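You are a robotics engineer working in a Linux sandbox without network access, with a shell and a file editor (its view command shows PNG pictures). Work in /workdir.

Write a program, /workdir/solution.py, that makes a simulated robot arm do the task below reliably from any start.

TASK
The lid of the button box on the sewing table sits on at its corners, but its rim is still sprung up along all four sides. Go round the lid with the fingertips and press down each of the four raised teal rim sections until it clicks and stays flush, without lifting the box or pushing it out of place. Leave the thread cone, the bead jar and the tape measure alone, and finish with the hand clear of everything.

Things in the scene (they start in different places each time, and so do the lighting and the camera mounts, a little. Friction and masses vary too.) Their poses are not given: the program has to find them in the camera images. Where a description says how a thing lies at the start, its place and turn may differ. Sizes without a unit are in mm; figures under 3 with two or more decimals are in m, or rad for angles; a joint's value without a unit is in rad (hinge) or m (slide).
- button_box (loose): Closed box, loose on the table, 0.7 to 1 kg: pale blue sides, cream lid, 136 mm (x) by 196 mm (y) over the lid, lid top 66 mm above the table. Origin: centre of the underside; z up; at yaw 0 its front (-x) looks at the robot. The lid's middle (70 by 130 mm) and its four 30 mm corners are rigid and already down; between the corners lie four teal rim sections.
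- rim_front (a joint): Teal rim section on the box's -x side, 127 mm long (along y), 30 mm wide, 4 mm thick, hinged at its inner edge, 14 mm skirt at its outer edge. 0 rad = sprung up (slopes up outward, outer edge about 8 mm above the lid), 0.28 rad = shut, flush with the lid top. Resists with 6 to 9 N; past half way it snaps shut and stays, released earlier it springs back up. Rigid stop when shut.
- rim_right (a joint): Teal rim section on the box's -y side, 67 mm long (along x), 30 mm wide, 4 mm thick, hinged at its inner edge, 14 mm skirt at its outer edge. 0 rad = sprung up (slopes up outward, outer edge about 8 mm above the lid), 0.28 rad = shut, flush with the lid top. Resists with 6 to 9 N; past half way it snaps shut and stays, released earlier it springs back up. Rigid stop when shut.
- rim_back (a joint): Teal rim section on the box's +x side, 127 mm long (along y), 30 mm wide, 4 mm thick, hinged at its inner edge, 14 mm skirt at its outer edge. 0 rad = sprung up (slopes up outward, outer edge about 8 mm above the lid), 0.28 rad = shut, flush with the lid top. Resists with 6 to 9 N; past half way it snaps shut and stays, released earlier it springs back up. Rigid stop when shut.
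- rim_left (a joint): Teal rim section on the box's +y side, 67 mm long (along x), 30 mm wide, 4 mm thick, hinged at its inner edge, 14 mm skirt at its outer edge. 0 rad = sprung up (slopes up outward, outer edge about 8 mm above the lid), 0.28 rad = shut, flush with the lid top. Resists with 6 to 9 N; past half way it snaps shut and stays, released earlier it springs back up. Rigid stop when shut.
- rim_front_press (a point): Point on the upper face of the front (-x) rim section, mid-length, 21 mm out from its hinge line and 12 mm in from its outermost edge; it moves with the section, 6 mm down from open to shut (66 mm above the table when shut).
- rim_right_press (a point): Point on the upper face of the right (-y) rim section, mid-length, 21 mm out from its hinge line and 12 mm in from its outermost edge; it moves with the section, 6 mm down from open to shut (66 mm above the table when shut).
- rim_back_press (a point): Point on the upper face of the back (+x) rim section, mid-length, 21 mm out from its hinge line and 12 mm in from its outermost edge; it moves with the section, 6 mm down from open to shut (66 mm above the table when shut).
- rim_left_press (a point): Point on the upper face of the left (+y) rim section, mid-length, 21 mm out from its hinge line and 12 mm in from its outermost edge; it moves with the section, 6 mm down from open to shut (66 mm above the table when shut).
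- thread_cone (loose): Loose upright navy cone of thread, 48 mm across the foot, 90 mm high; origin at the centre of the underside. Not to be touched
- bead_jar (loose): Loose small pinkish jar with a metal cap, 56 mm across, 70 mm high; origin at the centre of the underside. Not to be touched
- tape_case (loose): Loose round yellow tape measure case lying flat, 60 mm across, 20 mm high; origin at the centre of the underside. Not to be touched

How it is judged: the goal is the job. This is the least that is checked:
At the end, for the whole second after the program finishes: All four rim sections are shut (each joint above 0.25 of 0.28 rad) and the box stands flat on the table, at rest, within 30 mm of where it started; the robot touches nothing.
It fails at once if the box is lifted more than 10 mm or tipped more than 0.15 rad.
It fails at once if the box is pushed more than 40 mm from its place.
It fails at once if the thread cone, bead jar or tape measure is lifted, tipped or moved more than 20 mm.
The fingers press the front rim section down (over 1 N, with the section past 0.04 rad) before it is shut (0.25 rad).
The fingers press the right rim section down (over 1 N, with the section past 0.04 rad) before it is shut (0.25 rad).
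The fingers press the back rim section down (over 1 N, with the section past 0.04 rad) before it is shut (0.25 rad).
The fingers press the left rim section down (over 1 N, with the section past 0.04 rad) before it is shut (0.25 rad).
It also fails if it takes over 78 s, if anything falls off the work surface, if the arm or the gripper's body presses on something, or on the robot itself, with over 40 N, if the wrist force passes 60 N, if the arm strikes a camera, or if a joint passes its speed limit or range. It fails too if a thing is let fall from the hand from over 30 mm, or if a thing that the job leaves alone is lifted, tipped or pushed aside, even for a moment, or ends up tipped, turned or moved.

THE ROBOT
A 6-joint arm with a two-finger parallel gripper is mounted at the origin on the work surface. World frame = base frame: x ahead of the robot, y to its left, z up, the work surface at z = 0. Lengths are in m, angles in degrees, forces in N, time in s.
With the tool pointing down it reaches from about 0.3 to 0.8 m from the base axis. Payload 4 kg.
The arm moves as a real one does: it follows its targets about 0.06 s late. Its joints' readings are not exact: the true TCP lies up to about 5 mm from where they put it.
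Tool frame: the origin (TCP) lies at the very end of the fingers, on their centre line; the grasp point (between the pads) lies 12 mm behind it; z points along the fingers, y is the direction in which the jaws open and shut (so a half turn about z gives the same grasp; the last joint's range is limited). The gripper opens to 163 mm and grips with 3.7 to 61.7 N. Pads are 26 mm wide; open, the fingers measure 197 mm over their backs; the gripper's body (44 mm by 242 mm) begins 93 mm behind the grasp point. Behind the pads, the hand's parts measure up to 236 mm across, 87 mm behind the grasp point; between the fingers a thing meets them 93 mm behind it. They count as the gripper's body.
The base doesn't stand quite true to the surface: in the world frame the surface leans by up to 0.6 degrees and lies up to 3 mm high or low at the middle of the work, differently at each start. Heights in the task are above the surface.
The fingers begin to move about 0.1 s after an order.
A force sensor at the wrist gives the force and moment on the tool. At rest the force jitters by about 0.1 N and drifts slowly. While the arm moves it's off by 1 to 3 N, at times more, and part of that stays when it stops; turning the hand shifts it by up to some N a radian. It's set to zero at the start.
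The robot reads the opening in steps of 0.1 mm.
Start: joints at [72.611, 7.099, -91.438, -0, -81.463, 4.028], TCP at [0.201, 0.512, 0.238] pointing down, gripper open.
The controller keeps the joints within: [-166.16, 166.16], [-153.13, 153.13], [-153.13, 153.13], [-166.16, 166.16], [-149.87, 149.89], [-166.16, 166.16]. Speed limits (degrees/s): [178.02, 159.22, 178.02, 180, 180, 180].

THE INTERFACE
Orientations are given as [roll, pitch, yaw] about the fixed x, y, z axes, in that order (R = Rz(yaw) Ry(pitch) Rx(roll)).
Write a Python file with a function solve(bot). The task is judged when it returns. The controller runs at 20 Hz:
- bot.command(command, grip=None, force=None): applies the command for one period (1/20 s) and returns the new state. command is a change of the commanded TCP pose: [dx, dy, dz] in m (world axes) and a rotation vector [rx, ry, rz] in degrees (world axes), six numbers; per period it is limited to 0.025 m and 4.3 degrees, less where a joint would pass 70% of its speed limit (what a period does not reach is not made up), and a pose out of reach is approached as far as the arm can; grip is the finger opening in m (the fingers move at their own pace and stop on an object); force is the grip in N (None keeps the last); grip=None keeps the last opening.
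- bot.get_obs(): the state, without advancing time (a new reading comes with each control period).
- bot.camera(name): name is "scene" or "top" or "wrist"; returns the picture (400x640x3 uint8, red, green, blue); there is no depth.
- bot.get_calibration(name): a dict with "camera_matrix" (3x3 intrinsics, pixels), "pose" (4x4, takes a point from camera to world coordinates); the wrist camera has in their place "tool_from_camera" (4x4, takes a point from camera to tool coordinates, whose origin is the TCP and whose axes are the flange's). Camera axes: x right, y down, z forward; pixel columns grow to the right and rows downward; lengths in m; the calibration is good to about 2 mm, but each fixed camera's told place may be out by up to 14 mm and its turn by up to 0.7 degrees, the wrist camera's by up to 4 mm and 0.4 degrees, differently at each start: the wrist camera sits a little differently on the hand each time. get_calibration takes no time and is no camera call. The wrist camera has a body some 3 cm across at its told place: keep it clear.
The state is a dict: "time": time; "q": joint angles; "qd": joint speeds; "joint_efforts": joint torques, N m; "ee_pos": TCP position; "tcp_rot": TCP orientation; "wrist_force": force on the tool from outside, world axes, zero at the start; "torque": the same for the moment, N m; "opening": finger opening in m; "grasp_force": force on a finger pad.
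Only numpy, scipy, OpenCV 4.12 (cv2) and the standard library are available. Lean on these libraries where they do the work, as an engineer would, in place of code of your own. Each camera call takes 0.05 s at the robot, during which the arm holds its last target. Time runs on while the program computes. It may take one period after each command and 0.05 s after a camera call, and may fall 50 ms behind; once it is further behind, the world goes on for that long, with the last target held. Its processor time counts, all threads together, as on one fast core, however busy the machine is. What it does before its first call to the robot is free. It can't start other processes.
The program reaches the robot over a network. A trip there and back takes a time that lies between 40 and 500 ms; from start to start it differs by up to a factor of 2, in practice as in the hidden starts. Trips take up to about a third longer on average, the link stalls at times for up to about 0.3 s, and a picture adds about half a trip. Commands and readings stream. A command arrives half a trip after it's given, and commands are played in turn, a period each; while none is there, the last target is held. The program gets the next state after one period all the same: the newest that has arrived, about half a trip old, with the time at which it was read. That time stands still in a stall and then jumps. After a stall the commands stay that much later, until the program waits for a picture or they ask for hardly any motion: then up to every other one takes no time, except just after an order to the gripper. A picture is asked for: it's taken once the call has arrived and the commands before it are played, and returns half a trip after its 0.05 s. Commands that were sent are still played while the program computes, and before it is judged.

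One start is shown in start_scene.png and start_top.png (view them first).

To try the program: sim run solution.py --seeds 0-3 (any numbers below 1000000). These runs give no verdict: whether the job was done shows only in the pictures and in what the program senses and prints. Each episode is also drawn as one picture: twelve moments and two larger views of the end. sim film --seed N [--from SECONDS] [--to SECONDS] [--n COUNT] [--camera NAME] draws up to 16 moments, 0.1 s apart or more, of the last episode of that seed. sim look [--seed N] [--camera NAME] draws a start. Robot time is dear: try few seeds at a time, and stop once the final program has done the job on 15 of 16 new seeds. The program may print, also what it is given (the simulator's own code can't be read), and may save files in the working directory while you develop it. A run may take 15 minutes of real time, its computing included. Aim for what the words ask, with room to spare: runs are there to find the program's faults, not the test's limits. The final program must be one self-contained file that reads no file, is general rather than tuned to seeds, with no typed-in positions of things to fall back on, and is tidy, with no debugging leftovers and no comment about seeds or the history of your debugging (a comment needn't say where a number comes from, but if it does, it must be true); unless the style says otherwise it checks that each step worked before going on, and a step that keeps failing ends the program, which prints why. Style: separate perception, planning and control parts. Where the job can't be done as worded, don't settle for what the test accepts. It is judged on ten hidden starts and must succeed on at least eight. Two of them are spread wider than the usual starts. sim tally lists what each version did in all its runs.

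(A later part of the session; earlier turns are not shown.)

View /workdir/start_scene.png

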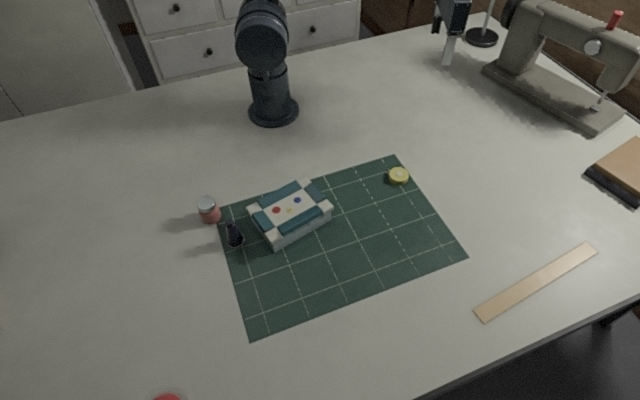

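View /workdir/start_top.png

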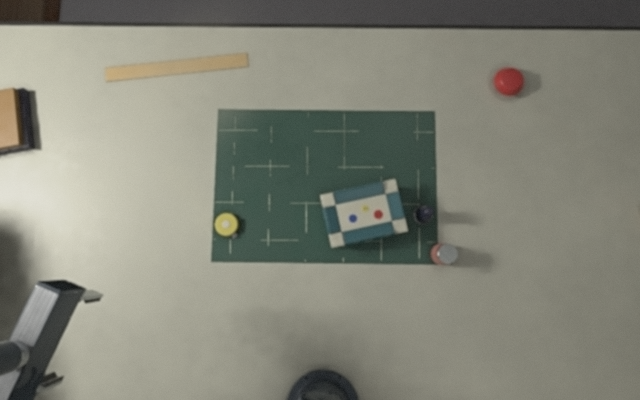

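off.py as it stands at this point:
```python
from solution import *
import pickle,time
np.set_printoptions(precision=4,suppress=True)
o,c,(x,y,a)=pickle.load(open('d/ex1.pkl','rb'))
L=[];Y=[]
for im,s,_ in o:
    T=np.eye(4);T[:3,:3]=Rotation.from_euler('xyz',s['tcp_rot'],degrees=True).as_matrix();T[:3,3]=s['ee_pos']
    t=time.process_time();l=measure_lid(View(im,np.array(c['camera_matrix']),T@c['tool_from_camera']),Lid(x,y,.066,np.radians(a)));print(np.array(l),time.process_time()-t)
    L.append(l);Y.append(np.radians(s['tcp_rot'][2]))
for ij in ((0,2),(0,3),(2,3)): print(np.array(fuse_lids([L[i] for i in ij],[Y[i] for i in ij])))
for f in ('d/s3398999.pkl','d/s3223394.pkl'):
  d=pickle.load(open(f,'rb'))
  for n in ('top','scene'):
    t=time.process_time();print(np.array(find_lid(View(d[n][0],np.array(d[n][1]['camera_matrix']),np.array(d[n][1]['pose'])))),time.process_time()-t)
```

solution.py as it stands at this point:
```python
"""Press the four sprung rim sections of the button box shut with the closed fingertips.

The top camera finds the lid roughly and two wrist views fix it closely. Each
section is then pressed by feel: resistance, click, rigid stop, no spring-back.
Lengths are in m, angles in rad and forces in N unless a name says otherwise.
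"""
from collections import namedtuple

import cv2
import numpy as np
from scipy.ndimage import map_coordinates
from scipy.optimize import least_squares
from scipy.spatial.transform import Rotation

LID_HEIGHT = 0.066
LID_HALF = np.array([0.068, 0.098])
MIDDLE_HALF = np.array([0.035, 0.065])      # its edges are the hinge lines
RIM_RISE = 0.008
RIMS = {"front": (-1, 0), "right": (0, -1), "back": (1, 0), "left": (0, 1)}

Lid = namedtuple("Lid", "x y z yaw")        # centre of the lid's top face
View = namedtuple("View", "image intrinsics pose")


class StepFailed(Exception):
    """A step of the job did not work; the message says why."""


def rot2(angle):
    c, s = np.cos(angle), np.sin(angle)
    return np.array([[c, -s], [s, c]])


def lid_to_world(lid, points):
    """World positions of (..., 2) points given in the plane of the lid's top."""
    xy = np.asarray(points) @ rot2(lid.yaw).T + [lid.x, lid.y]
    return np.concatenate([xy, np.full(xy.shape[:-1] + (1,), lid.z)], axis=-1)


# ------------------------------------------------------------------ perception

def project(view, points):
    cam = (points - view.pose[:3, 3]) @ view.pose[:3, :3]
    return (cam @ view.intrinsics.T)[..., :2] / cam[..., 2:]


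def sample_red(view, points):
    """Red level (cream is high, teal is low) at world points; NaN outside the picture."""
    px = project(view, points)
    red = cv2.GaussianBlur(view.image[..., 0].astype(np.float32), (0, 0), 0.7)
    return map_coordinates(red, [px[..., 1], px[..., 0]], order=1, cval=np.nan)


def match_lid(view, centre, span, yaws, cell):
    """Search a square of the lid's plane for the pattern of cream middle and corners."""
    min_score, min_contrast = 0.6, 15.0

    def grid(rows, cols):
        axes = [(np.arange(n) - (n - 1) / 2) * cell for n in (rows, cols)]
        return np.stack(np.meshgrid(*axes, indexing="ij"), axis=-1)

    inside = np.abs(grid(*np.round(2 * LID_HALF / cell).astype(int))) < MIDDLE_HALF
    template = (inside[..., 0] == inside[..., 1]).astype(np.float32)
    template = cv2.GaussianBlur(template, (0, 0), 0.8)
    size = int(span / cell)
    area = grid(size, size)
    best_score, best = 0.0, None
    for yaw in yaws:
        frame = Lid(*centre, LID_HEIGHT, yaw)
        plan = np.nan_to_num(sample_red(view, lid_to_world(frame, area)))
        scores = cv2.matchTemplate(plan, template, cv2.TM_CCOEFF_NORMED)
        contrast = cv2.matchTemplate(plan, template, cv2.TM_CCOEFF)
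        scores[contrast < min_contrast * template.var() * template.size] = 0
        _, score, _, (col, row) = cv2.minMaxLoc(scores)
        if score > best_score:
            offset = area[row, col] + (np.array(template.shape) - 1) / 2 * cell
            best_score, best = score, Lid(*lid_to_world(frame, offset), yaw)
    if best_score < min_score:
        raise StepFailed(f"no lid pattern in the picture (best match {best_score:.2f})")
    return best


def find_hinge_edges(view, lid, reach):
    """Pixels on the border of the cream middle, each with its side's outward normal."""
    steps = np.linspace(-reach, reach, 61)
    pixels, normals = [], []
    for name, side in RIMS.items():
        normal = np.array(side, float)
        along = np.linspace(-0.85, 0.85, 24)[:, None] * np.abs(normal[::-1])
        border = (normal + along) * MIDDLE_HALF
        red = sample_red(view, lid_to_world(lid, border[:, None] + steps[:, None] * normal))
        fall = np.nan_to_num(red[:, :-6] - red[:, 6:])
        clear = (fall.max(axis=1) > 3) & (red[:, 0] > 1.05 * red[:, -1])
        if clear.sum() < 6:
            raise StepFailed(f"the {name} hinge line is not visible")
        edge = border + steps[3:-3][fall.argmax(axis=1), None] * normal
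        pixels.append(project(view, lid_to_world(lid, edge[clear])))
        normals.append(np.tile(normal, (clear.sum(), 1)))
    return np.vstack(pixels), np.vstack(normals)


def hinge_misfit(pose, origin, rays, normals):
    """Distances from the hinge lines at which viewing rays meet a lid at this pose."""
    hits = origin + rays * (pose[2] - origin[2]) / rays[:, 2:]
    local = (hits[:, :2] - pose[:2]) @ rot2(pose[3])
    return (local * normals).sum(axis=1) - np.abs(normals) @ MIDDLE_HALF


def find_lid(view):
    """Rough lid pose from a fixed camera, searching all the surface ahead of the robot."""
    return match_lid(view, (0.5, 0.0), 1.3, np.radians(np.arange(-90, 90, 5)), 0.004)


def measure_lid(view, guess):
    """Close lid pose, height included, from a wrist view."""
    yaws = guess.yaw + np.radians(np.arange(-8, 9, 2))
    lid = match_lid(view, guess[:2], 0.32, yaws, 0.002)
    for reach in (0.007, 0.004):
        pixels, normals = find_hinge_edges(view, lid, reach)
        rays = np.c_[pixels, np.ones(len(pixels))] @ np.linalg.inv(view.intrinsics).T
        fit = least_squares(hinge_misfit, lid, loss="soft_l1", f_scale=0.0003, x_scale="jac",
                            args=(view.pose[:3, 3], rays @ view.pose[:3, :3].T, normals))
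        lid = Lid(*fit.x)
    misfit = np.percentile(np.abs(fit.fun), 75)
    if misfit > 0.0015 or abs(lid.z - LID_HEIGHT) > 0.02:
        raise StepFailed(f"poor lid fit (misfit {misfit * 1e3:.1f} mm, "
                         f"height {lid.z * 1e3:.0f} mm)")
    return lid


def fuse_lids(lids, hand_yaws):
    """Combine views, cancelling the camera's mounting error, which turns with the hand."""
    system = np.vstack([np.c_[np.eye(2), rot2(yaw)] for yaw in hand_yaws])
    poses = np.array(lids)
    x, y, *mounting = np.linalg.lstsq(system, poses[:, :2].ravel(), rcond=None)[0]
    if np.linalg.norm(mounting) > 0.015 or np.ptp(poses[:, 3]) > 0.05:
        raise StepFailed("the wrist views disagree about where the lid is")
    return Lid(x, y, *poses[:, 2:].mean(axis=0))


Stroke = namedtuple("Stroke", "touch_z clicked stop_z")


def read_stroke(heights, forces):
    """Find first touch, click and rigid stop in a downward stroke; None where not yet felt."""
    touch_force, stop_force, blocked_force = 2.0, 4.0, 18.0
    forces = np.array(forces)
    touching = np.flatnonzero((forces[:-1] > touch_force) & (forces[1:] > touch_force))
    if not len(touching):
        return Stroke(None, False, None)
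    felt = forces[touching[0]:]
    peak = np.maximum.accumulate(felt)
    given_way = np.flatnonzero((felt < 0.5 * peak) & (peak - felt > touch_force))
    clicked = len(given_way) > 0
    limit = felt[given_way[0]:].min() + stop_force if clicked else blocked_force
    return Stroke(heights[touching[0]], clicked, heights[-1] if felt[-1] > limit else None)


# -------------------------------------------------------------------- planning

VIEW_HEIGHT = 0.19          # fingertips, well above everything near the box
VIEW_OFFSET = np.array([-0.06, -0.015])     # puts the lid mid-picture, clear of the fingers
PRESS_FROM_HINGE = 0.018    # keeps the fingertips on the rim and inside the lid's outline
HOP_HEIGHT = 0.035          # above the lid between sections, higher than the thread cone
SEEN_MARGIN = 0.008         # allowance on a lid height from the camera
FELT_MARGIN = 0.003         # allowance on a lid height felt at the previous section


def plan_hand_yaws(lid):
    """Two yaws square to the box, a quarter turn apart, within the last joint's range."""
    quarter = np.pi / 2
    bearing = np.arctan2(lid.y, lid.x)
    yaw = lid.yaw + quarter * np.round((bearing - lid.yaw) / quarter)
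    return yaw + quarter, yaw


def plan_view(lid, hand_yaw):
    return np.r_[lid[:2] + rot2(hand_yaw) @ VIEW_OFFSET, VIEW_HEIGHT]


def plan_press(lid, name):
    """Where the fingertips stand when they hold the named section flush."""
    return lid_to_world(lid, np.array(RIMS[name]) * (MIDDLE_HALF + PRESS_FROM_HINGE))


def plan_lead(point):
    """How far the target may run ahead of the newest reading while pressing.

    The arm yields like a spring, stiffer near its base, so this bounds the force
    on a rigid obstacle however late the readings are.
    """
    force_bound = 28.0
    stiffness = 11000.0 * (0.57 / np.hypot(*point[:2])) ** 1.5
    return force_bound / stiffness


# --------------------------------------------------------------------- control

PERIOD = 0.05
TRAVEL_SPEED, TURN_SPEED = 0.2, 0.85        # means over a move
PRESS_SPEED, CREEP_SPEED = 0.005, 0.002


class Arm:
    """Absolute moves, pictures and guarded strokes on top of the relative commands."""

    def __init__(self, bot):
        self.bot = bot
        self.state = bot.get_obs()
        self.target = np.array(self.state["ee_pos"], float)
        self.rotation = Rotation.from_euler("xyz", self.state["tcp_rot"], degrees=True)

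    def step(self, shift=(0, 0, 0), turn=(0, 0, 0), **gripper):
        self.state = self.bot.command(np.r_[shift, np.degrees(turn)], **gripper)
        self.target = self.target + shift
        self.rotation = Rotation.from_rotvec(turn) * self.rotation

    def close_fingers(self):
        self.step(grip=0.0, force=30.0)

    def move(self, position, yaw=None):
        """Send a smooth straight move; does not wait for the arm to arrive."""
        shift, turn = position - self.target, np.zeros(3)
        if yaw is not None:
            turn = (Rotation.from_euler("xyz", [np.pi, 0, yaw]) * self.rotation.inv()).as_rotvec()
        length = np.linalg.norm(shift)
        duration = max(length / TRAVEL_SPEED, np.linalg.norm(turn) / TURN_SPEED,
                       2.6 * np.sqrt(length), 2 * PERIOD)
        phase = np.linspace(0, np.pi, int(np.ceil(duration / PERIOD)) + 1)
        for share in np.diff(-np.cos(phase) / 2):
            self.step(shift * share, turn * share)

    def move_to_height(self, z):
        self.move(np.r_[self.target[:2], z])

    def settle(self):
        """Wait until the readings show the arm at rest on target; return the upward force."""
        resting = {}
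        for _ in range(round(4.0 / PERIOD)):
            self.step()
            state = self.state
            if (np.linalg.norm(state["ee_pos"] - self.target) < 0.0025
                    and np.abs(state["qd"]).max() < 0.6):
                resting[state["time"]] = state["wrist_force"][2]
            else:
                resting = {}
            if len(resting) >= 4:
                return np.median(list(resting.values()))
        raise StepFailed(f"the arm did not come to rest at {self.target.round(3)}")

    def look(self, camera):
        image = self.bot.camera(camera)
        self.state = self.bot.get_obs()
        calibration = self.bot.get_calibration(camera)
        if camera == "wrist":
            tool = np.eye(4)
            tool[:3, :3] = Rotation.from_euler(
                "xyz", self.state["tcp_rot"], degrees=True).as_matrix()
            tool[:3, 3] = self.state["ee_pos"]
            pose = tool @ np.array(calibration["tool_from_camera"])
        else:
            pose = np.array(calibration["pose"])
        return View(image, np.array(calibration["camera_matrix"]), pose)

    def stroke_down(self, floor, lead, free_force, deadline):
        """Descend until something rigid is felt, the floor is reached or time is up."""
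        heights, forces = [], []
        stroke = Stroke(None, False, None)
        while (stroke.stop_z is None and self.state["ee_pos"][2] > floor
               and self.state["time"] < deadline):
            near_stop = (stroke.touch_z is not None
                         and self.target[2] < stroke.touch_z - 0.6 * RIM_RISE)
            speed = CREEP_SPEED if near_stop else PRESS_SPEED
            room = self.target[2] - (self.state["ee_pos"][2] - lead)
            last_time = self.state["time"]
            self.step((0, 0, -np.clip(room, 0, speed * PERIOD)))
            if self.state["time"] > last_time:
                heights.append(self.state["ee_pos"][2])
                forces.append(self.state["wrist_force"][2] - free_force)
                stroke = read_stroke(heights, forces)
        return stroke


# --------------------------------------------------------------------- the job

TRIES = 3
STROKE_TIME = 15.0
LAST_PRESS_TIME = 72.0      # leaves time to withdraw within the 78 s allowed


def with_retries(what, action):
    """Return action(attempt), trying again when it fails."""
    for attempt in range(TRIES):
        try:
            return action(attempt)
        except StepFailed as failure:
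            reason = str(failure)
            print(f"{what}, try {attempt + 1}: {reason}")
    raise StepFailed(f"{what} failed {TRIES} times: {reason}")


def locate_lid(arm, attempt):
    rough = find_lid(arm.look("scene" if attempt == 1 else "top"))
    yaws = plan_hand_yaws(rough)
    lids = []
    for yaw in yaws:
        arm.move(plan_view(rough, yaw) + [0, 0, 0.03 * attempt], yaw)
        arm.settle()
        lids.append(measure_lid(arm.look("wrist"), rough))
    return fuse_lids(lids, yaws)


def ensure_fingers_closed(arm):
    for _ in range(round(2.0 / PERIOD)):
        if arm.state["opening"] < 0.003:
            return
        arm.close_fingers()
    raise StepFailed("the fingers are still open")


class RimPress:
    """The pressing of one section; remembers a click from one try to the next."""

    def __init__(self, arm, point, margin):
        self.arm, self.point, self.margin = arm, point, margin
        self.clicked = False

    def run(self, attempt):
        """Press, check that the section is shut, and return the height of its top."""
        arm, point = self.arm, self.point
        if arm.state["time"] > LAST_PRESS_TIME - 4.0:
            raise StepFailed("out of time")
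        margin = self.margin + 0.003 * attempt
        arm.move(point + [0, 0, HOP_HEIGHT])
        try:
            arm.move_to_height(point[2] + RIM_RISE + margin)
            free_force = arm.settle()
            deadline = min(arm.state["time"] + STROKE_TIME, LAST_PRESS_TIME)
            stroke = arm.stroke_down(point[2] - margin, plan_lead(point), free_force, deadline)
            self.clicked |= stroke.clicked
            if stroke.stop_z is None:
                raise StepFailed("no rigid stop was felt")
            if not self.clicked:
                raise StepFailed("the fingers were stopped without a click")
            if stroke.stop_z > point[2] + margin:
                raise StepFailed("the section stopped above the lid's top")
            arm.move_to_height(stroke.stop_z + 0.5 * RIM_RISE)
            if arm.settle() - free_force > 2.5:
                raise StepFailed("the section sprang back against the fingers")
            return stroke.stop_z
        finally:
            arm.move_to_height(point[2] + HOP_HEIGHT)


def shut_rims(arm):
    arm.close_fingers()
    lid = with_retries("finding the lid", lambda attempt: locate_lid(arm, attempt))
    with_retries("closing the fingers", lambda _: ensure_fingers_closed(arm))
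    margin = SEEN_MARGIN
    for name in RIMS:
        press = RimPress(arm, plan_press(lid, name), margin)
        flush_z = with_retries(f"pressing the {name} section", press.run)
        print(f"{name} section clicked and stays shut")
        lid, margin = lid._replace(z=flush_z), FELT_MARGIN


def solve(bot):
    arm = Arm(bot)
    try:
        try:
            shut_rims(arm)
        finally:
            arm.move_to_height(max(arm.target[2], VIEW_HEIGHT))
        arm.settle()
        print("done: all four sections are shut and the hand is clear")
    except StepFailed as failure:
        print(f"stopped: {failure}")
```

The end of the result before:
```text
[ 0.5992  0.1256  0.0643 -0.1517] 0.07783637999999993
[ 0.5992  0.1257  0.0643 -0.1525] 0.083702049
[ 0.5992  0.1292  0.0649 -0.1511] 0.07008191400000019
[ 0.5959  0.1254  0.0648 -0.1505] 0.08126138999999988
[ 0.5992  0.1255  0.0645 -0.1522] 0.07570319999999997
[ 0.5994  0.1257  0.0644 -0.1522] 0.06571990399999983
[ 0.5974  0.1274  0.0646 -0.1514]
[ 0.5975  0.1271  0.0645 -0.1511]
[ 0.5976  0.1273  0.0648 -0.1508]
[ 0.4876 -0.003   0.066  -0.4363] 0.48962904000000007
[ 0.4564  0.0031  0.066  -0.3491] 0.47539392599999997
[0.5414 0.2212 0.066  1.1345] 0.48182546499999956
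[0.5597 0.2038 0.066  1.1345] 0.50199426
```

```bash
cd /workdir; cat > tail.py <<'E'

import pickle
_solve=solve;_rs=read_stroke;_sd=Arm.stroke_down;_ml=measure_lid
LOG={'s':[],'v':[]}
def read_stroke(h,f):
    LOG['cur']=(list(h),list(f));return _rs(h,f)
def measure_lid(v,g):
    l=_ml(v,g);LOG['v'].append((tuple(v),tuple(l)));print('lid',np.round(l,4));return l
def sd(self,floor,lead,ff,dl):
    t=self.state['time'];e0=self.state['ee_pos'][2]-self.target[2];s=_sd(self,floor,lead,ff,dl);LOG['s'].append(LOG['cur'])
    print(f"t {t:.1f}-{self.state['time']:.1f} r {np.hypot(*self.target[:2]):.2f} lead {lead*1e3:.1f} e0 {e0*1e3:.2f}",[None if a is None else round(float(a),4) for a in s]);return s
Arm.stroke_down=sd
def solve(bot):
    _solve(bot)
    arm=Arm(bot);l=Lid(*LOG['v'][-1][1]);yaw=np.radians(arm.state['tcp_rot'][2])
    arm.move(plan_view(l,yaw)-[0,0,.04]);arm.settle();measure_lid(arm.look('wrist'),l)
    pickle.dump(LOG,open(f'd/log_{l.x:.3f}_{l.y:.3f}.pkl','wb'))
E
cat > show.py <<'E'
import glob,pickle,cv2,numpy as np
rows=[]
for f in sorted(glob.glob('d/log_*')):
    L=pickle.load(open(f,'rb'));p=np.full((400,640,3),255,np.uint8)
    for n in range(0,25,5): cv2.line(p,(0,370-n*15),(640,370-n*15),(200,)*3)
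    for z in range(55,90,5): cv2.putText(p,str(z),((88-z)*20,395),0,.4,0)
    for (h,F),c in zip(L['s'],[(255,0,0),(0,160,0),(0,0,255),(0,0,0)]*4):
        cv2.polylines(p,[np.c_[(88-np.array(h)*1e3)*20,370-np.array(F)*15].astype(np.int32)],False,c)
    cv2.putText(p,f,(5,20),0,.6,0)
    rows.append(np.hstack([L['v'][-2][0][0][...,::-1],L['v'][-1][0][0][...,::-1],p]))
cv2.imwrite('m.png',np.vstack(rows))
E
cat solution.py tail.py > dev.py; sim run dev.py --seeds 1,3,6; python3 show.py
```

View /workdir/m.png

```text
seed 1: stopped at 73.58 s: the program stopped with an error, or used up its computing time (73.58 s, 0.45 s of it while the program computed)
  peaks (forces smoothed over 0.04 s; joint_speed as a share of its limit): {'wrist_N': 18.52, 'joint_speed': 0.47}
  printed:
    Traceback (most recent call last):
      File "/workdir/dev.py", line 393, in solve
        arm.move(plan_view(l,yaw)-[0,0,.04]);arm.settle();measure_lid(arm.look('wrist'),l)
                                             ~~~~~~~~~~^^
      File "/workdir/dev.py", line 249, in settle
        raise StepFailed(f"the arm did not come to rest at {self.target.round(3)}")
    program.StepFailed: the arm did not come to rest at [0.534 0.149 0.15 ]
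    lid [0.5487 0.2044 0.0622 1.1162]
    lid [0.5459 0.21   0.0624 1.1145]
    t 7.9-12.9 r 0.55 lead 2.4 e0 -1.11 [0.0727, 1.0, 0.0642]
    front section clicked and stays shut
    t 16.0-20.4 r 0.65 lead 3.1 e0 -0.70 [0.0717, 1.0, 0.0632]
    right section clicked and stays shut
    t 23.5-27.8 r 0.63 lead 2.9 e0 -1.45 [0.0723, 1.0, 0.0636]
    back section clicked and stays shut
    t 30.9-45.9 r 0.54 lead 2.3 e0 -1.12 [0.0644, 0.0, None]
    pressing the left section, try 1: no rigid stop was felt
    t 47.2-50.9 r 0.54 lead 2.3 e0 -1.30 [0.0646, 0.0, 0.0642]
    pressing the left section, try 2: the fingers were stopped without a click
    t 52.3-67.3 r 0.54 lead 2.3 e0 -1.20 [0.0645, 0.0, None]
    pressing the left section, try 3: no rigid stop was felt
    stopped: pressing the left section failed 3 times: no rigid stop was felt
seed 3: ran (40.15 s, 0.49 s of it while the program computed)
  peaks (forces smoothed over 0.04 s; joint_speed as a share of its limit): {'wrist_N': 7.77, 'joint_speed': 0.44}
  printed:
    lid [ 0.628  -0.0952  0.0628 -0.1   ]
    lid [ 0.6309 -0.0954  0.0626 -0.0962]
    t 9.3-14.3 r 0.58 lead 2.6 e0 -1.84 [0.0708, 1.0, 0.0621]
    front section clicked and stays shut
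    t 17.4-21.2 r 0.65 lead 3.1 e0 -1.68 [0.0708, 1.0, 0.0622]
    right section clicked and stays shut
    t 24.1-27.7 r 0.69 lead 3.4 e0 -1.85 [0.0714, 1.0, 0.0628]
    back section clicked and stays shut
    t 31.1-35.0 r 0.64 lead 3.0 e0 -0.93 [0.0717, 1.0, 0.0627]
    left section clicked and stays shut
    done: all four sections are shut and the hand is clear
    lid [ 0.6301 -0.0954  0.0639 -0.1044]
seed 6: ran (44.77 s, 0.54 s of it while the program computed)
  peaks (forces smoothed over 0.04 s; joint_speed as a share of its limit): {'wrist_N': 7.56, 'joint_speed': 0.45}
  printed:
    lid [ 0.467  -0.1018  0.0685 -0.3127]
    lid [ 0.4676 -0.1028  0.0674 -0.3069]
    t 9.1-15.9 r 0.43 lead 1.6 e0 -0.94 [0.0766, 1.0, 0.0676]
    front section clicked and stays shut
    t 19.0-23.9 r 0.48 lead 2.0 e0 -0.99 [0.0761, 1.0, 0.0673]
    right section clicked and stays shut
    t 26.9-31.3 r 0.53 lead 2.3 e0 -1.08 [0.0749, 1.0, 0.0667]
    back section clicked and stays shut
    t 34.3-39.0 r 0.49 lead 2.0 e0 -1.21 [0.0759, 1.0, 0.0671]
    left section clicked and stays shut
    done: all four sections are shut and the hand is clear
    lid [ 0.4683 -0.1033  0.0691 -0.3113]
seed 1 drawn, picture: /workdir/pics/film_6_1.png
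seed 3 drawn, picture: /workdir/pics/film_6_3.png
seed 6 drawn, picture: /workdir/pics/film_6_6.png
3 run
```

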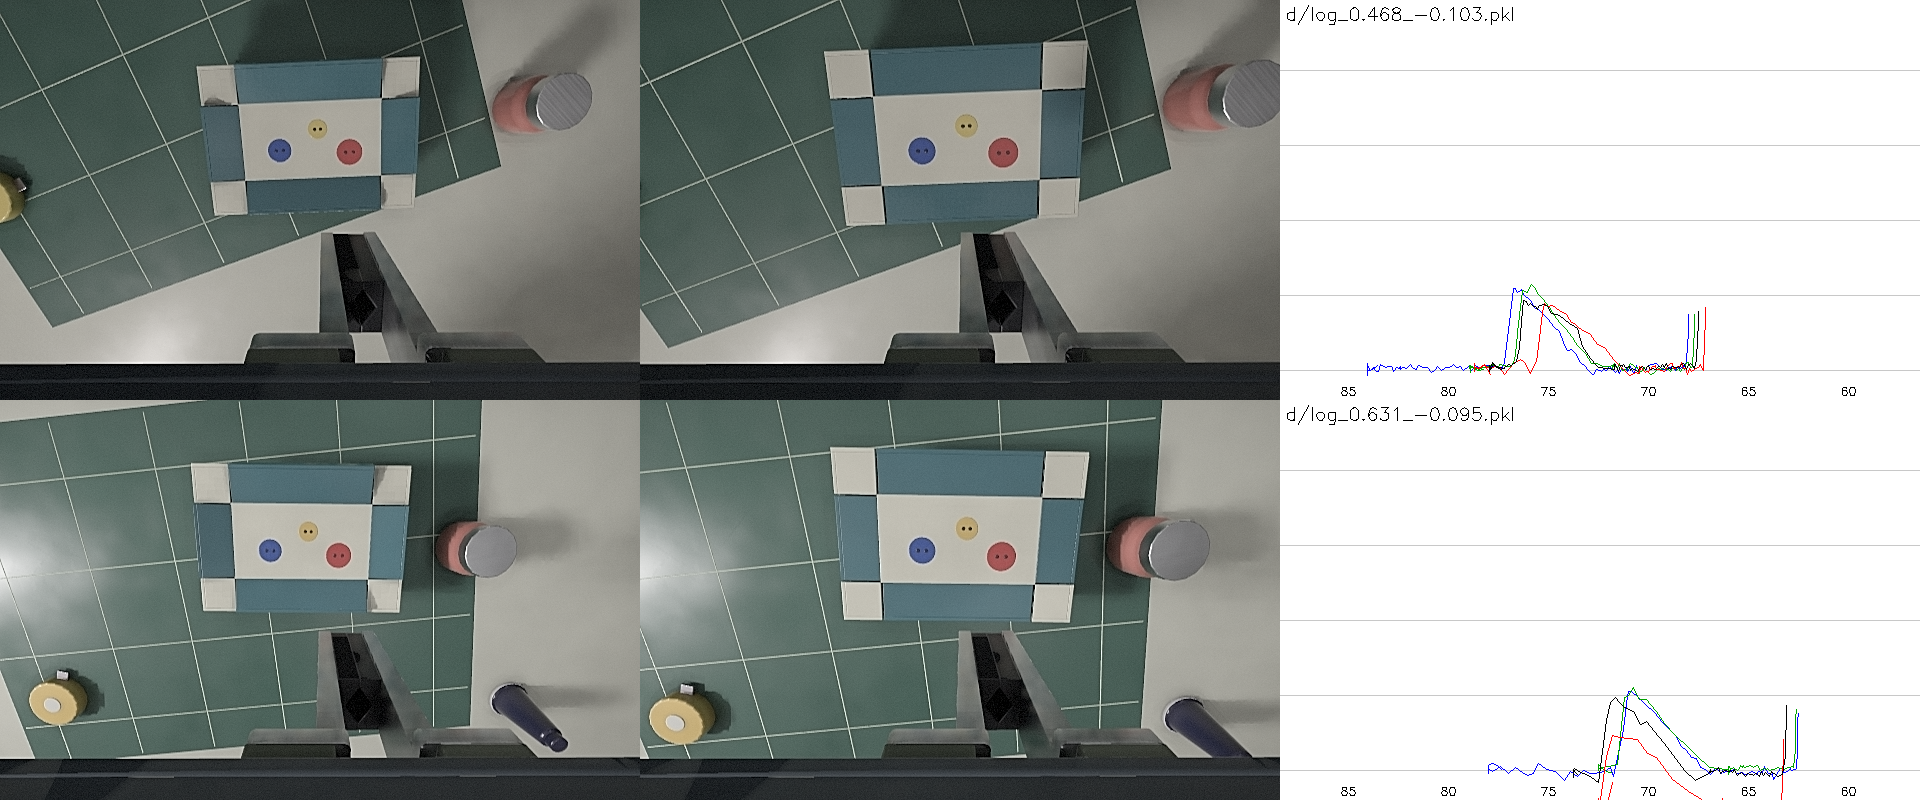

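```bash
cd /workdir; python3 - <<'E'
s=open('solution.py').read()
def rep(a,b):
    global s
    assert s.count(a)==1,a
    s=s.replace(a,b)
def between(a,b,new):
    global s
    i=s.index(a);j=s.index(b,i);s=s[:i]+new+s[j:]
rep("RIM_RISE = 0.008\n","RIM_RISE = 0.009                            # highest point of an open section above the lid\n")
rep("FELT_MARGIN = 0.003 ","FELT_MARGIN = 0.004 ")
rep("SEEN_MARGIN = 0.008 ","RUN_IN = 0.003              # free travel before the earliest expected touch\nSEEN_MARGIN = 0.007 ")
rep("self.target) < 0.0025","self.target) < 0.006")
rep("2.0, 4.0, 18.0","2.0, 4.0, 18.0")
between("    def stroke_down","# ------------------------------------------------"+"--------------------- the job",'''    def stroke_down(self, start, floor, lead):
        """Feel downward from start until something rigid is met or the floor is reached."""
        self.move_to_height(start)
        free_force = self.settle()
        heights, forces = [], []
        stroke = Stroke(None, False, None)
        deadline = min(self.state["time"] + STROKE_TIME, LAST_PRESS_TIME)
        while (stroke.stop_z is None and self.state["ee_pos"][2] > floor):
            last_time = self.state["time"]
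            if last_time > deadline:
                raise StepFailed("the stroke ran out of time")
            near_stop = (stroke.touch_z is not None
                         and self.target[2] < stroke.touch_z - 0.7 * RIM_RISE)
            speed = CREEP_SPEED if near_stop else PRESS_SPEED
            room = self.target[2] - (self.state["ee_pos"][2] - lead)
            self.step((0, 0, -np.clip(room, 0, speed * PERIOD)))
            if self.state["time"] > last_time:
                heights.append(self.state["ee_pos"][2])
                forces.append(self.state["wrist_force"][2] - free_force)
                stroke = read_stroke(heights, forces)
        return stroke


''')
rep('while (stroke.stop_z is None and self.state["ee_pos"][2] > floor):','while stroke.stop_z is None and self.state["ee_pos"][2] > floor:')
rep('''STROKE_TIME = 15.0
LAST_PRESS_TIME = 72.0      # leaves time to withdraw within the 78 s allowed
''','')
rep("PRESS_SPEED, CREEP_SPEED = 0.005, 0.002\n","""PRESS_SPEED, CREEP_SPEED = 0.007, 0.003
STROKE_TIME = 10.0
LAST_PRESS_TIME = 72.0      # leaves time to withdraw within the 78 s allowed
""")
between("class RimPress","def shut_rims",'''def press_rim(arm, point, margin):
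    """Press one section, check that it stays shut, and return the height of its top."""
    if arm.state["time"] > LAST_PRESS_TIME - 4.0:
        raise StepFailed("out of time")
    lead = plan_lead(point)
    arm.move(point + [0, 0, HOP_HEIGHT])
    try:
        press = arm.stroke_down(point[2] + RIM_RISE + margin + RUN_IN, point[2] - margin, lead)
        if press.stop_z is None:
            raise StepFailed("no rigid stop was felt")
        if press.stop_z > point[2] + (margin if press.clicked else FELT_MARGIN):
            raise StepFailed("the fingers were stopped above the lid's top")
        check = arm.stroke_down(press.stop_z + RIM_RISE + RUN_IN,
                                press.stop_z + 0.6 * RIM_RISE, lead)
        if check.touch_z is not None:
            raise StepFailed("the section sprang back up")
        return press.stop_z
    finally:
        arm.move_to_height(point[2] + HOP_HEIGHT)


''')
between("        press = RimPress","        lid, margin =",'''        point = plan_press(lid, name)
        flush_z = with_retries(f"pressing the {name} section",
                               lambda attempt: press_rim(arm, point, margin + 0.003 * attempt))
        print(f"{name} section is flush and stays down")
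''')
open('solution.py','w').write(s)
E
cat > tail.py <<'E'

import pickle
_solve=solve;_rs=read_stroke;_sd=Arm.stroke_down;_ml=measure_lid;_st=Arm.step
LOG={'s':[],'v':[],'t':[]}
def read_stroke(h,f):
    LOG['cur']=(list(h),list(f));return _rs(h,f)
def measure_lid(v,g):
    l=_ml(v,g);LOG['v'].append((tuple(v),tuple(l)));print('lid',np.round(l,4));return l
def sd(self,start,floor,lead):
    t=self.state['time'];s=_sd(self,start,floor,lead);LOG['s'].append(LOG['cur'])
    print(f"t {t:.1f}-{self.state['time']:.1f} r {np.hypot(*self.target[:2]):.2f} lead {lead*1e3:.1f}",[None if a is None else round(float(a),4) for a in s]);return s
def st(self,*a,**k):
    _st(self,*a,**k);s=self.state;LOG['t'].append(np.r_[s['time'],self.target,s['ee_pos'],s['wrist_force'],abs(s['qd']).max()])
Arm.stroke_down=sd;Arm.step=st
def solve(bot):
    _solve(bot)
    arm=Arm(bot);l=Lid(*LOG['v'][-1][1]);yaw=np.radians(arm.state['tcp_rot'][2])
    try: arm.move(plan_view(l,yaw)-[0,0,.04]);arm.settle();measure_lid(arm.look('wrist'),l)
    finally: pickle.dump(LOG,open(f'd/log_{l.x:.3f}_{l.y:.3f}.pkl','wb'))
E
cat >> show.py <<'E'
rows=[]
for f in sorted(glob.glob('d/log_*')):
    T=np.array(pickle.load(open(f,'rb'))['t']);p=np.full((500,1920,3),255,np.uint8)
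    for n in range(-4,5): cv2.line(p,(0,250-n*50),(1920,250-n*50),(200,)*3 if n else (0,0,0))
    x=np.arange(len(T))*1920/len(T)
    for y,c in (((T[:,6]-T[:,3])*5e4,(255,0,0)),(T[:,9]*10,(0,0,255)),((T[:,6]-.06)*5e3-250,(0,150,0)),(T[:,10].clip(0,2)*25-250,(0,0,0))):
        cv2.polylines(p,[np.c_[x,250-y.clip(-300,300)].astype(np.int32)],False,c)
    rows.append(p)
cv2.imwrite('m.png',np.vstack([cv2.imread('m.png')]+rows))
E
mkdir -p old; mv d/log_* old; cat solution.py tail.py > dev.py; sim run dev.py --seeds 1,12; python3 show.py
```

View /workdir/m.png

```text
seed 1: ran (44.54 s, 0.6 s of it while the program computed)
  peaks (forces smoothed over 0.04 s; joint_speed as a share of its limit): {'wrist_N': 8.92, 'joint_speed': 0.47}
  printed:
    lid [0.5487 0.2044 0.0622 1.1162]
    lid [0.5459 0.2101 0.0624 1.1141]
    t 7.2-12.0 r 0.55 lead 2.4 [0.0727, 1.0, 0.0641]
    t 12.0-14.6 r 0.55 lead 2.4 [None, 0.0, None]
    front section is flush and stays down
    t 16.0-20.4 r 0.65 lead 3.1 [0.0717, 1.0, 0.0632]
    t 20.4-22.7 r 0.65 lead 3.1 [None, 0.0, None]
    right section is flush and stays down
    t 24.0-28.4 r 0.63 lead 2.9 [0.0722, 1.0, 0.0636]
    t 28.4-30.8 r 0.63 lead 2.9 [None, 0.0, None]
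    back section is flush and stays down
    t 32.2-37.0 r 0.54 lead 2.3 [0.0736, 1.0, 0.0645]
    t 37.0-39.8 r 0.54 lead 2.3 [None, 0.0, None]
    left section is flush and stays down
    done: all four sections are shut and the hand is clear
    lid [0.5465 0.2097 0.064  1.1146]
seed 12: ran (53.41 s, 0.51 s of it while the program computed)
  peaks (forces smoothed over 0.04 s; joint_speed as a share of its limit): {'wrist_N': 10.93, 'joint_speed': 0.47}
  printed:
    lid [0.4226 0.1995 0.0657 0.0008]
    lid [0.427  0.1983 0.0643 0.0085]
    t 7.0-15.0 r 0.42 lead 1.6 [0.0727, 1.0, 0.0637]
    t 15.0-18.8 r 0.42 lead 1.6 [None, 0.0, None]
    front section is flush and stays down
    t 20.1-26.0 r 0.44 lead 1.7 [0.0734, 1.0, 0.0644]
    t 26.0-29.7 r 0.44 lead 1.7 [None, 0.0, None]
    right section is flush and stays down
    t 31.1-36.1 r 0.52 lead 2.2 [0.0729, 1.0, 0.0643]
    t 36.1-39.1 r 0.52 lead 2.2 [None, 0.0, None]
    back section is flush and stays down
    t 40.5-45.5 r 0.51 lead 2.1 [0.0723, 1.0, 0.0636]
    t 45.5-48.6 r 0.51 lead 2.1 [None, 0.0, None]
    left section is flush and stays down
    done: all four sections are shut and the hand is clear
    lid [ 0.4274  0.1984  0.066  -0.0009]
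seed 1 drawn, picture: /workdir/pics/film_8_1.png
seed 12 drawn, picture: /workdir/pics/film_8_12.png
2 run
```

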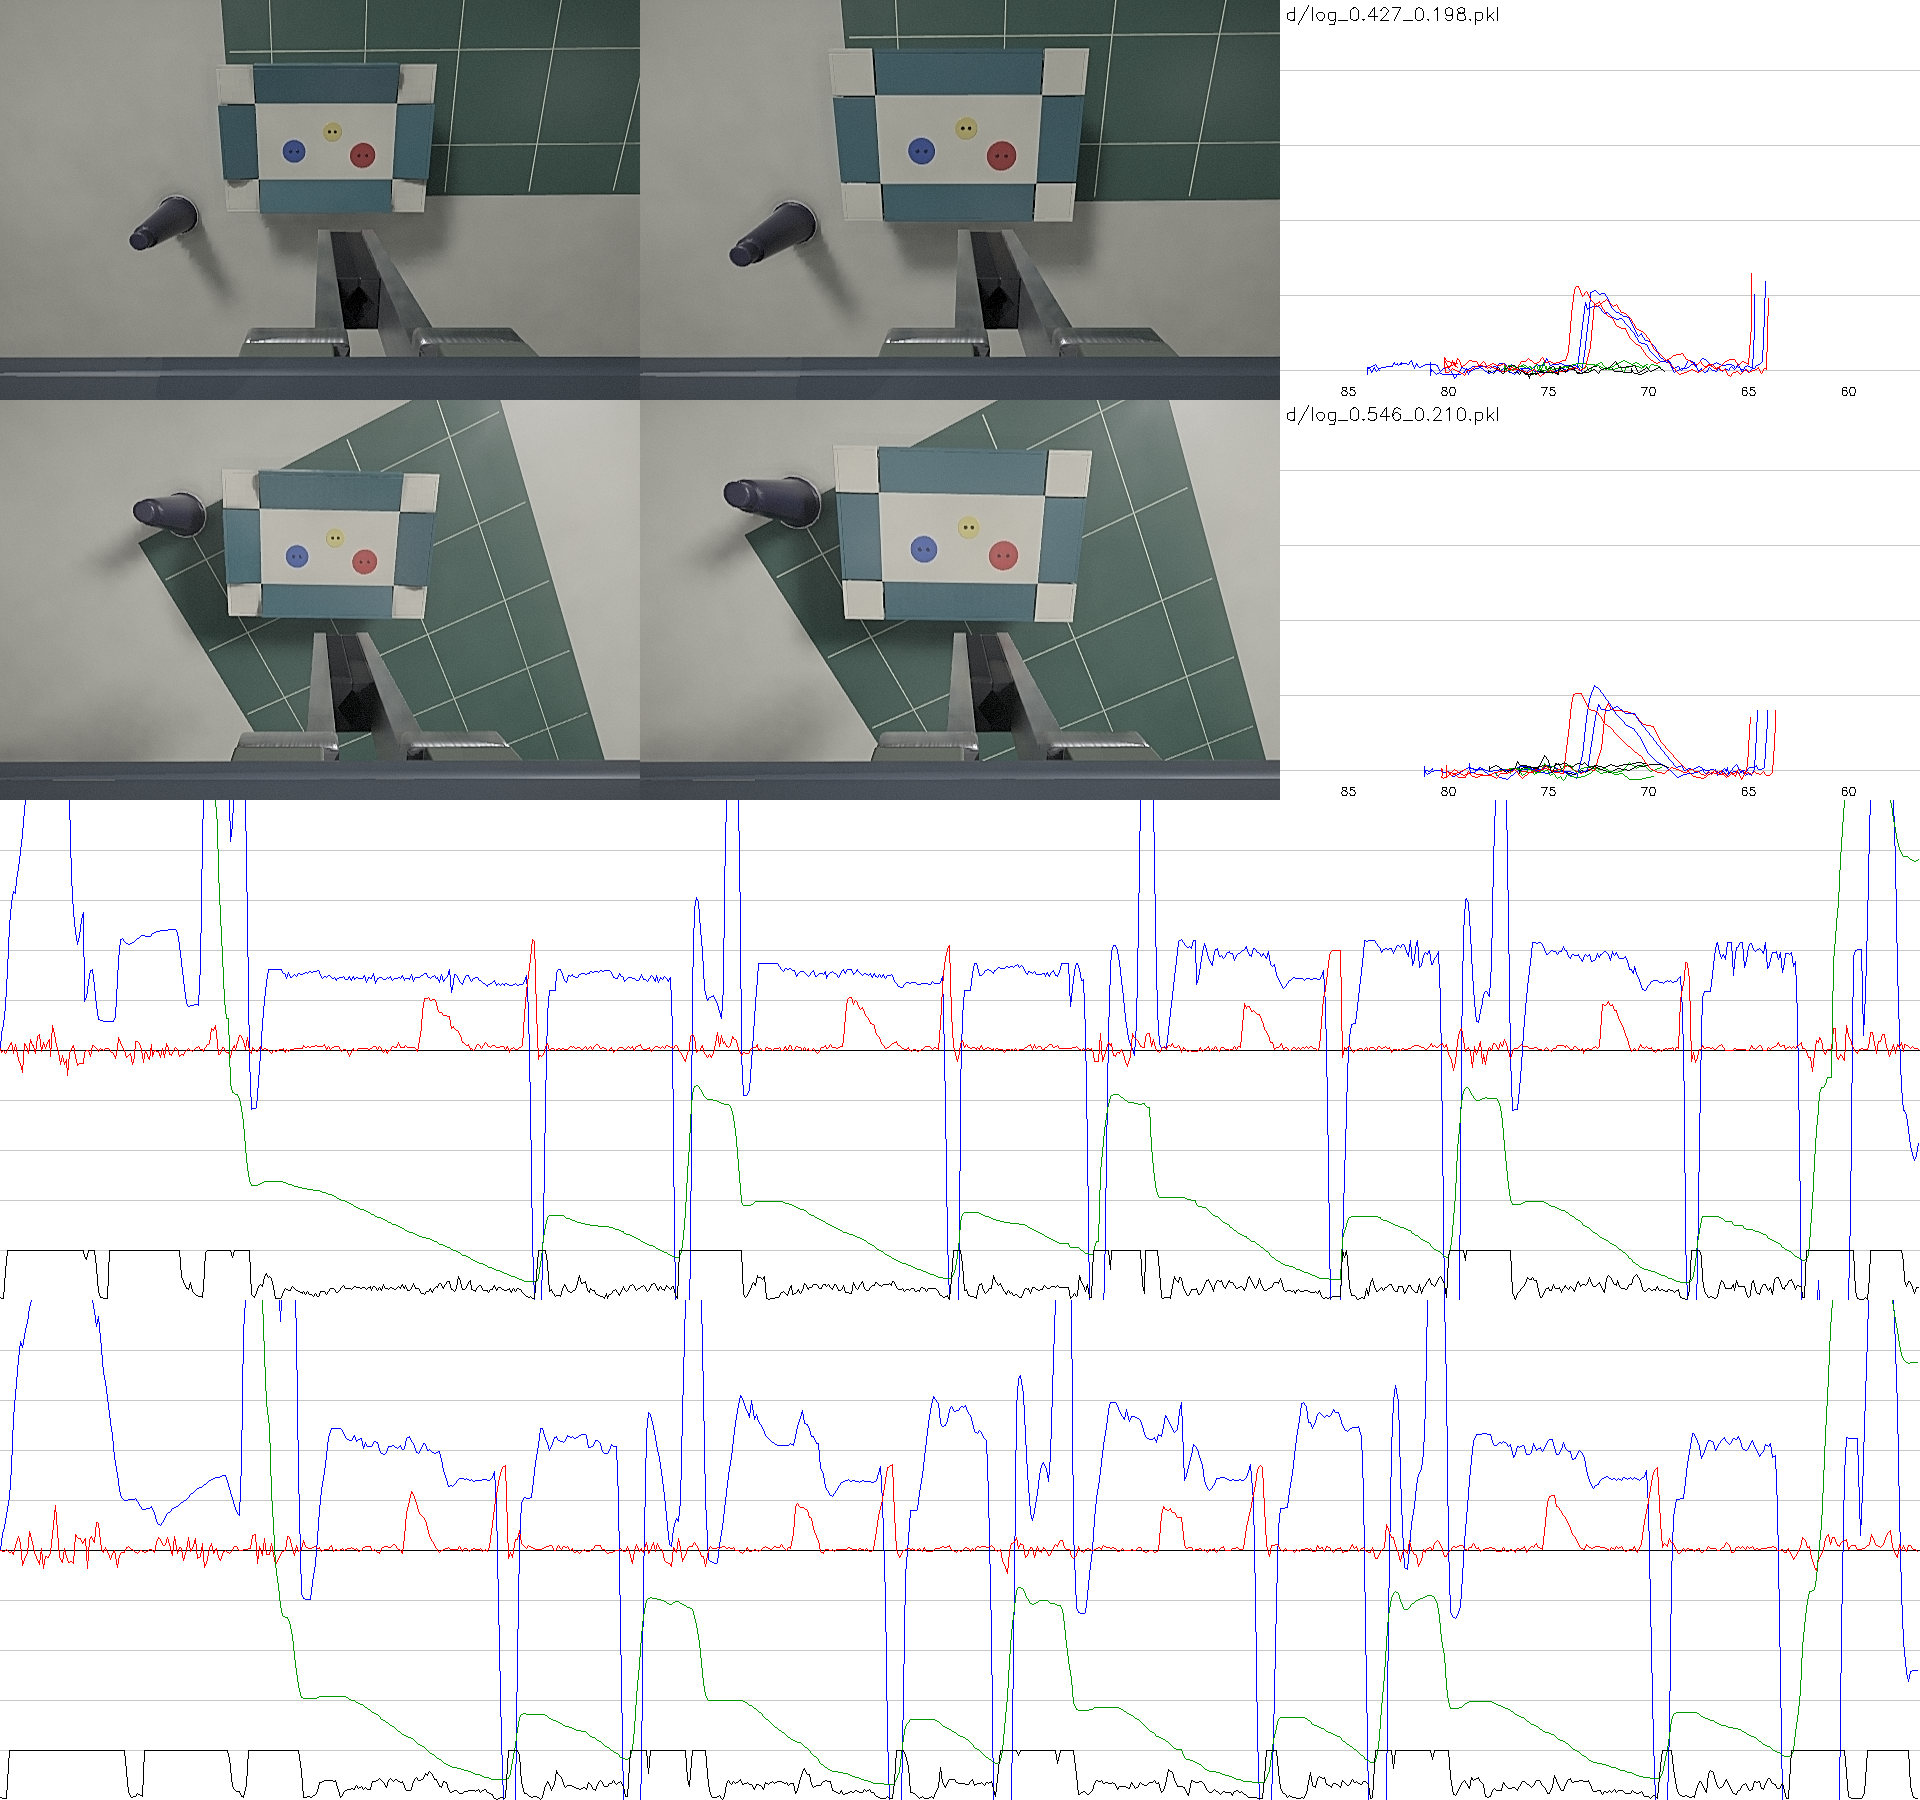

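```bash
cd /workdir; python3 - <<'E'
import glob,pickle,numpy as np
from scipy.signal import find_peaks
for f in sorted(glob.glob('d/log_*')):
    T=np.array(pickle.load(open(f,'rb'))['t'])
    for i in find_peaks(T[:,9],height=7,distance=30)[0]:
        d=T[i,6]-T[i-15:i+5,3].min()
        print(f"r {np.hypot(*T[i,1:3]):.2f} F {T[i,9]:.1f} depth {d*1e3:.2f}",T[i-9:i+1,9].round(1))
E
```

View /workdir/pics/film_8_1.png

```text
r 0.42 F 11.0 depth 1.40 [ 0.1  0.   0.3  0.3  0.5  3.6  5.8  7.5  9.1 11. ]
r 0.44 F 10.4 depth 1.43 [ 0.   0.3  0.2  0.1  2.7  6.1  7.6  9.1 10.1 10.4]
r 0.52 F 10.0 depth 1.52 [ 0.3  2.8  5.2  6.1  7.7  9.4  9.8 10.  10.  10. ]
r 0.51 F 8.7 depth 1.43 [ 0.1  0.1  0.3 -0.1  0.3  0.2  4.9  6.1  7.2  8.7]
r 0.55 F 8.4 depth 1.48 [ 0.  -0.1  0.4  2.6  4.2  5.4  6.8  8.1  8.4  8.4]
r 0.65 F 8.6 depth 1.60 [-0.1  0.1  2.   3.3  4.2  5.1  6.9  8.2  8.4  8.6]
r 0.63 F 8.5 depth 1.60 [0.1 0.  0.2 2.3 3.2 3.9 5.5 6.6 8.1 8.5]
r 0.54 F 8.3 depth 1.42 [-0.3  0.2  0.7  2.9  3.9  4.9  6.1  7.7  8.1  8.3]
```

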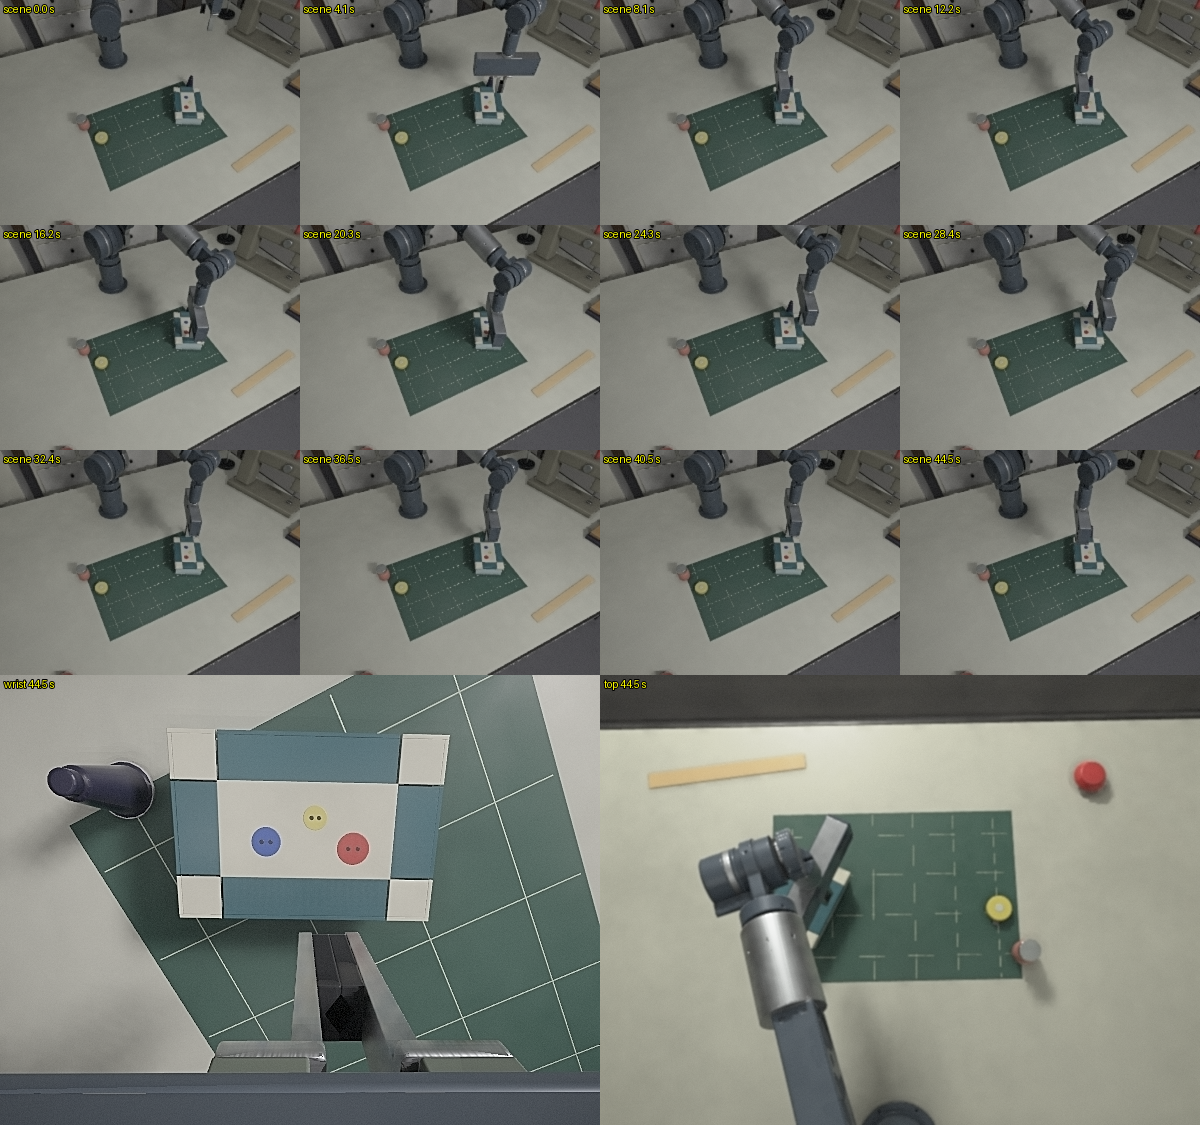

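```bash
cd /workdir; python3 - <<'E'
s=open('solution.py').read()
def rep(a,b):
    global s
    assert s.count(a)==1,a
    s=s.replace(a,b)
def between(a,b,new):
    global s
    i=s.index(a);j=s.index(b,i) if b else len(s);s=s[:i]+new+s[j:]
between("def plan_lead","# ------","")
rep("HOP_HEIGHT = 0.035","HOP_HEIGHT = 0.045")
rep("STROKE_TIME = 10.0\n","""MAX_LEAD = 0.003            # of the target over the newest reading; the arm yields like a
                            # spring, so this bounds the force however late the readings are
STROKE_TIME = 9.0
""")
rep("start, floor, lead)","start, floor)")
rep("[2] - lead)","[2] - MAX_LEAD)")
rep("    lead = plan_lead(point)\n","")
rep("margin, lead)","margin)")
rep("""RUN_IN,
                                press.stop_z + 0.6 * RIM_RISE, lead)""","RUN_IN, press.stop_z + 0.6 * RIM_RISE)")
rep('''        self.state = bot.get_obs()
        self.target =''','''        self.state = bot.get_obs()
        self.take_target_from_readings()

    def take_target_from_readings(self):
        self.target =''')
rep('''        raise StepFailed(f"the arm did not come to rest at {self.target.round(3)}")''','''        missed = self.target
        self.take_target_from_readings()
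        raise StepFailed(f"the arm did not come to rest at {missed.round(3)}")''')
rep('''Stroke = namedtuple("Stroke", "touch_z clicked stop_z")


''','')
rep('''intrinsics pose")
''','''intrinsics pose")
Stroke = namedtuple("Stroke", "touch_z clicked stop_z")
''')
rep("VIEW_HEIGHT = 0.19          # fingertips, well above everything near the box","VIEW_HEIGHTS = (0.18, 0.15, 0.21)           # of the fingertips, one for each try")
rep('''def plan_view(lid, hand_yaw):
    return np.r_[lid[:2] + rot2(hand_yaw) @ VIEW_OFFSET, VIEW_HEIGHT]''','''def plan_view(lid, hand_yaw, attempt):
    return np.r_[lid[:2] + rot2(hand_yaw) @ VIEW_OFFSET, VIEW_HEIGHTS[attempt]]''')
between("def locate_lid","def ensure_fingers",'''def inspect_lid(arm, guess, hand_yaw, attempt):
    arm.move(plan_view(guess, hand_yaw, attempt), hand_yaw)
    arm.settle()
    return measure_lid(arm.look("wrist"), guess)


def locate_lid(arm, rough, hand_yaws, attempt):
    return fuse_lids([inspect_lid(arm, rough, yaw, attempt) for yaw in hand_yaws], hand_yaws)


''')
rep("TRIES = 3\n",'''TRIES = 3
SEARCH_CAMERAS = ("top", "scene", "top")    # one for each try
MAX_BOX_SHIFT = 0.015       # as seen in one wrist view, mounting error included
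''')
between("def shut_rims",None,'''def shut_rims(arm, lid):
    margin = SEEN_MARGIN
    for name in RIMS:
        point = plan_press(lid, name)
        flush_z = with_retries(f"pressing the {name} section",
                               lambda n: press_rim(arm, point, margin + 0.002 * n))
        print(f"{name} section is flush and stays down")
        lid, margin = lid._replace(z=flush_z), FELT_MARGIN


def do_job(arm):
    arm.close_fingers()
    rough = with_retries("finding the box", lambda n: find_lid(arm.look(SEARCH_CAMERAS[n])))
    yaws = plan_hand_yaws(rough)
    lid = with_retries("measuring the lid", lambda n: locate_lid(arm, rough, yaws, n))
    ensure_fingers_closed(arm)
    shut_rims(arm, lid)
    after = with_retries("checking the box", lambda n: inspect_lid(arm, lid, yaws[-1], n))
    shift = np.hypot(after.x - lid.x, after.y - lid.y)
    if shift > MAX_BOX_SHIFT:
        raise StepFailed(f"the box has moved by {shift * 1e3:.0f} mm")
    print(f"done: lid shut, hand clear, box seen {shift * 1e3:.0f} mm from where it was")


def solve(bot):
    arm = Arm(bot)
    try:
        do_job(arm)
    except StepFailed as failure:
        print(f"stopped: {failure}")
        arm.move_to_height(max(arm.target[2], VIEW_HEIGHTS[0]))
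''')
rep('"the fingers are still open"','"the fingers do not close"')
open('solution.py','w').write(s)
E
for s in $(seq 20 69); do echo $s $(sim look --seed $s --camera top); done > looks.txt
python3 - <<'E'
from solution import *
import pickle
c=pickle.load(open('d/s3398999.pkl','rb'))['top'][1]
for l in open('looks.txt'):
    w=l.split();im=cv2.imread(w[-1])[...,::-1]
    L=find_lid(View(im,np.array(c['camera_matrix']),np.array(c['pose'])));print(w[0],np.round([L.x,L.y,np.hypot(L.x,L.y)],2),round(np.degrees(L.yaw)))
E
```

```text
20 [0.58 0.01 0.58] -15
21 [0.62 0.02 0.62] -55
22 [ 0.48 -0.19  0.51] 0
23 [0.64 0.02 0.64] -10
24 [0.53 0.   0.53] 0
25 [ 0.55 -0.08  0.56] 0
26 [ 0.66 -0.02  0.66] 40
27 [ 0.66 -0.04  0.67] -30
28 [0.52 0.08 0.52] -50
29 [0.55 0.   0.55] -25
30 [ 0.55 -0.12  0.57] 20
31 [ 0.62 -0.06  0.62] 5
32 [ 0.65 -0.11  0.66] -25
33 [ 0.68 -0.04  0.68] -35
34 [0.48 0.11 0.49] 20
35 [ 0.63 -0.08  0.63] 45
36 [ 0.57 -0.13  0.58] -20
37 [ 0.6  -0.02  0.6 ] 35
38 [ 0.61 -0.15  0.63] -15
39 [ 0.51 -0.05  0.52] -25
40 [0.54 0.02 0.54] -25
41 [0.64 0.11 0.65] 15
42 [0.57 0.1  0.58] 40
43 [ 0.64 -0.19  0.67] 10
44 [ 0.61 -0.16  0.63] 25
45 [ 0.54 -0.1   0.55] -5
46 [ 0.65 -0.1   0.66] 10
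47 [0.66 0.15 0.67] 5
48 [0.63 0.03 0.63] 15
49 [ 0.53 -0.11  0.54] -20
50 [ 0.64 -0.04  0.65] 10
51 [ 0.61 -0.11  0.63] -45
52 [ 0.65 -0.    0.65] -25
53 [0.63 0.13 0.64] 35
54 [ 0.63 -0.1   0.64] -25
55 [ 0.61 -0.04  0.62] -50
56 [ 0.61 -0.12  0.62] 0
57 [0.65 0.08 0.66] 0
58 [0.48 0.14 0.5 ] -35
59 [ 0.51 -0.03  0.51] -15
60 [ 0.55 -0.21  0.59] 20
61 [0.63 0.1  0.64] 0
62 [0.53 0.07 0.54] -35
63 [0.66 0.02 0.66] -10
64 [0.49 0.08 0.5 ] -15
65 [ 0.65 -0.09  0.66] -25
66 [0.64 0.02 0.64] -10
67 [ 0.49 -0.11  0.51] -15
68 [ 0.56 -0.06  0.56] -15
69 [0.59 0.09 0.59] 35
```

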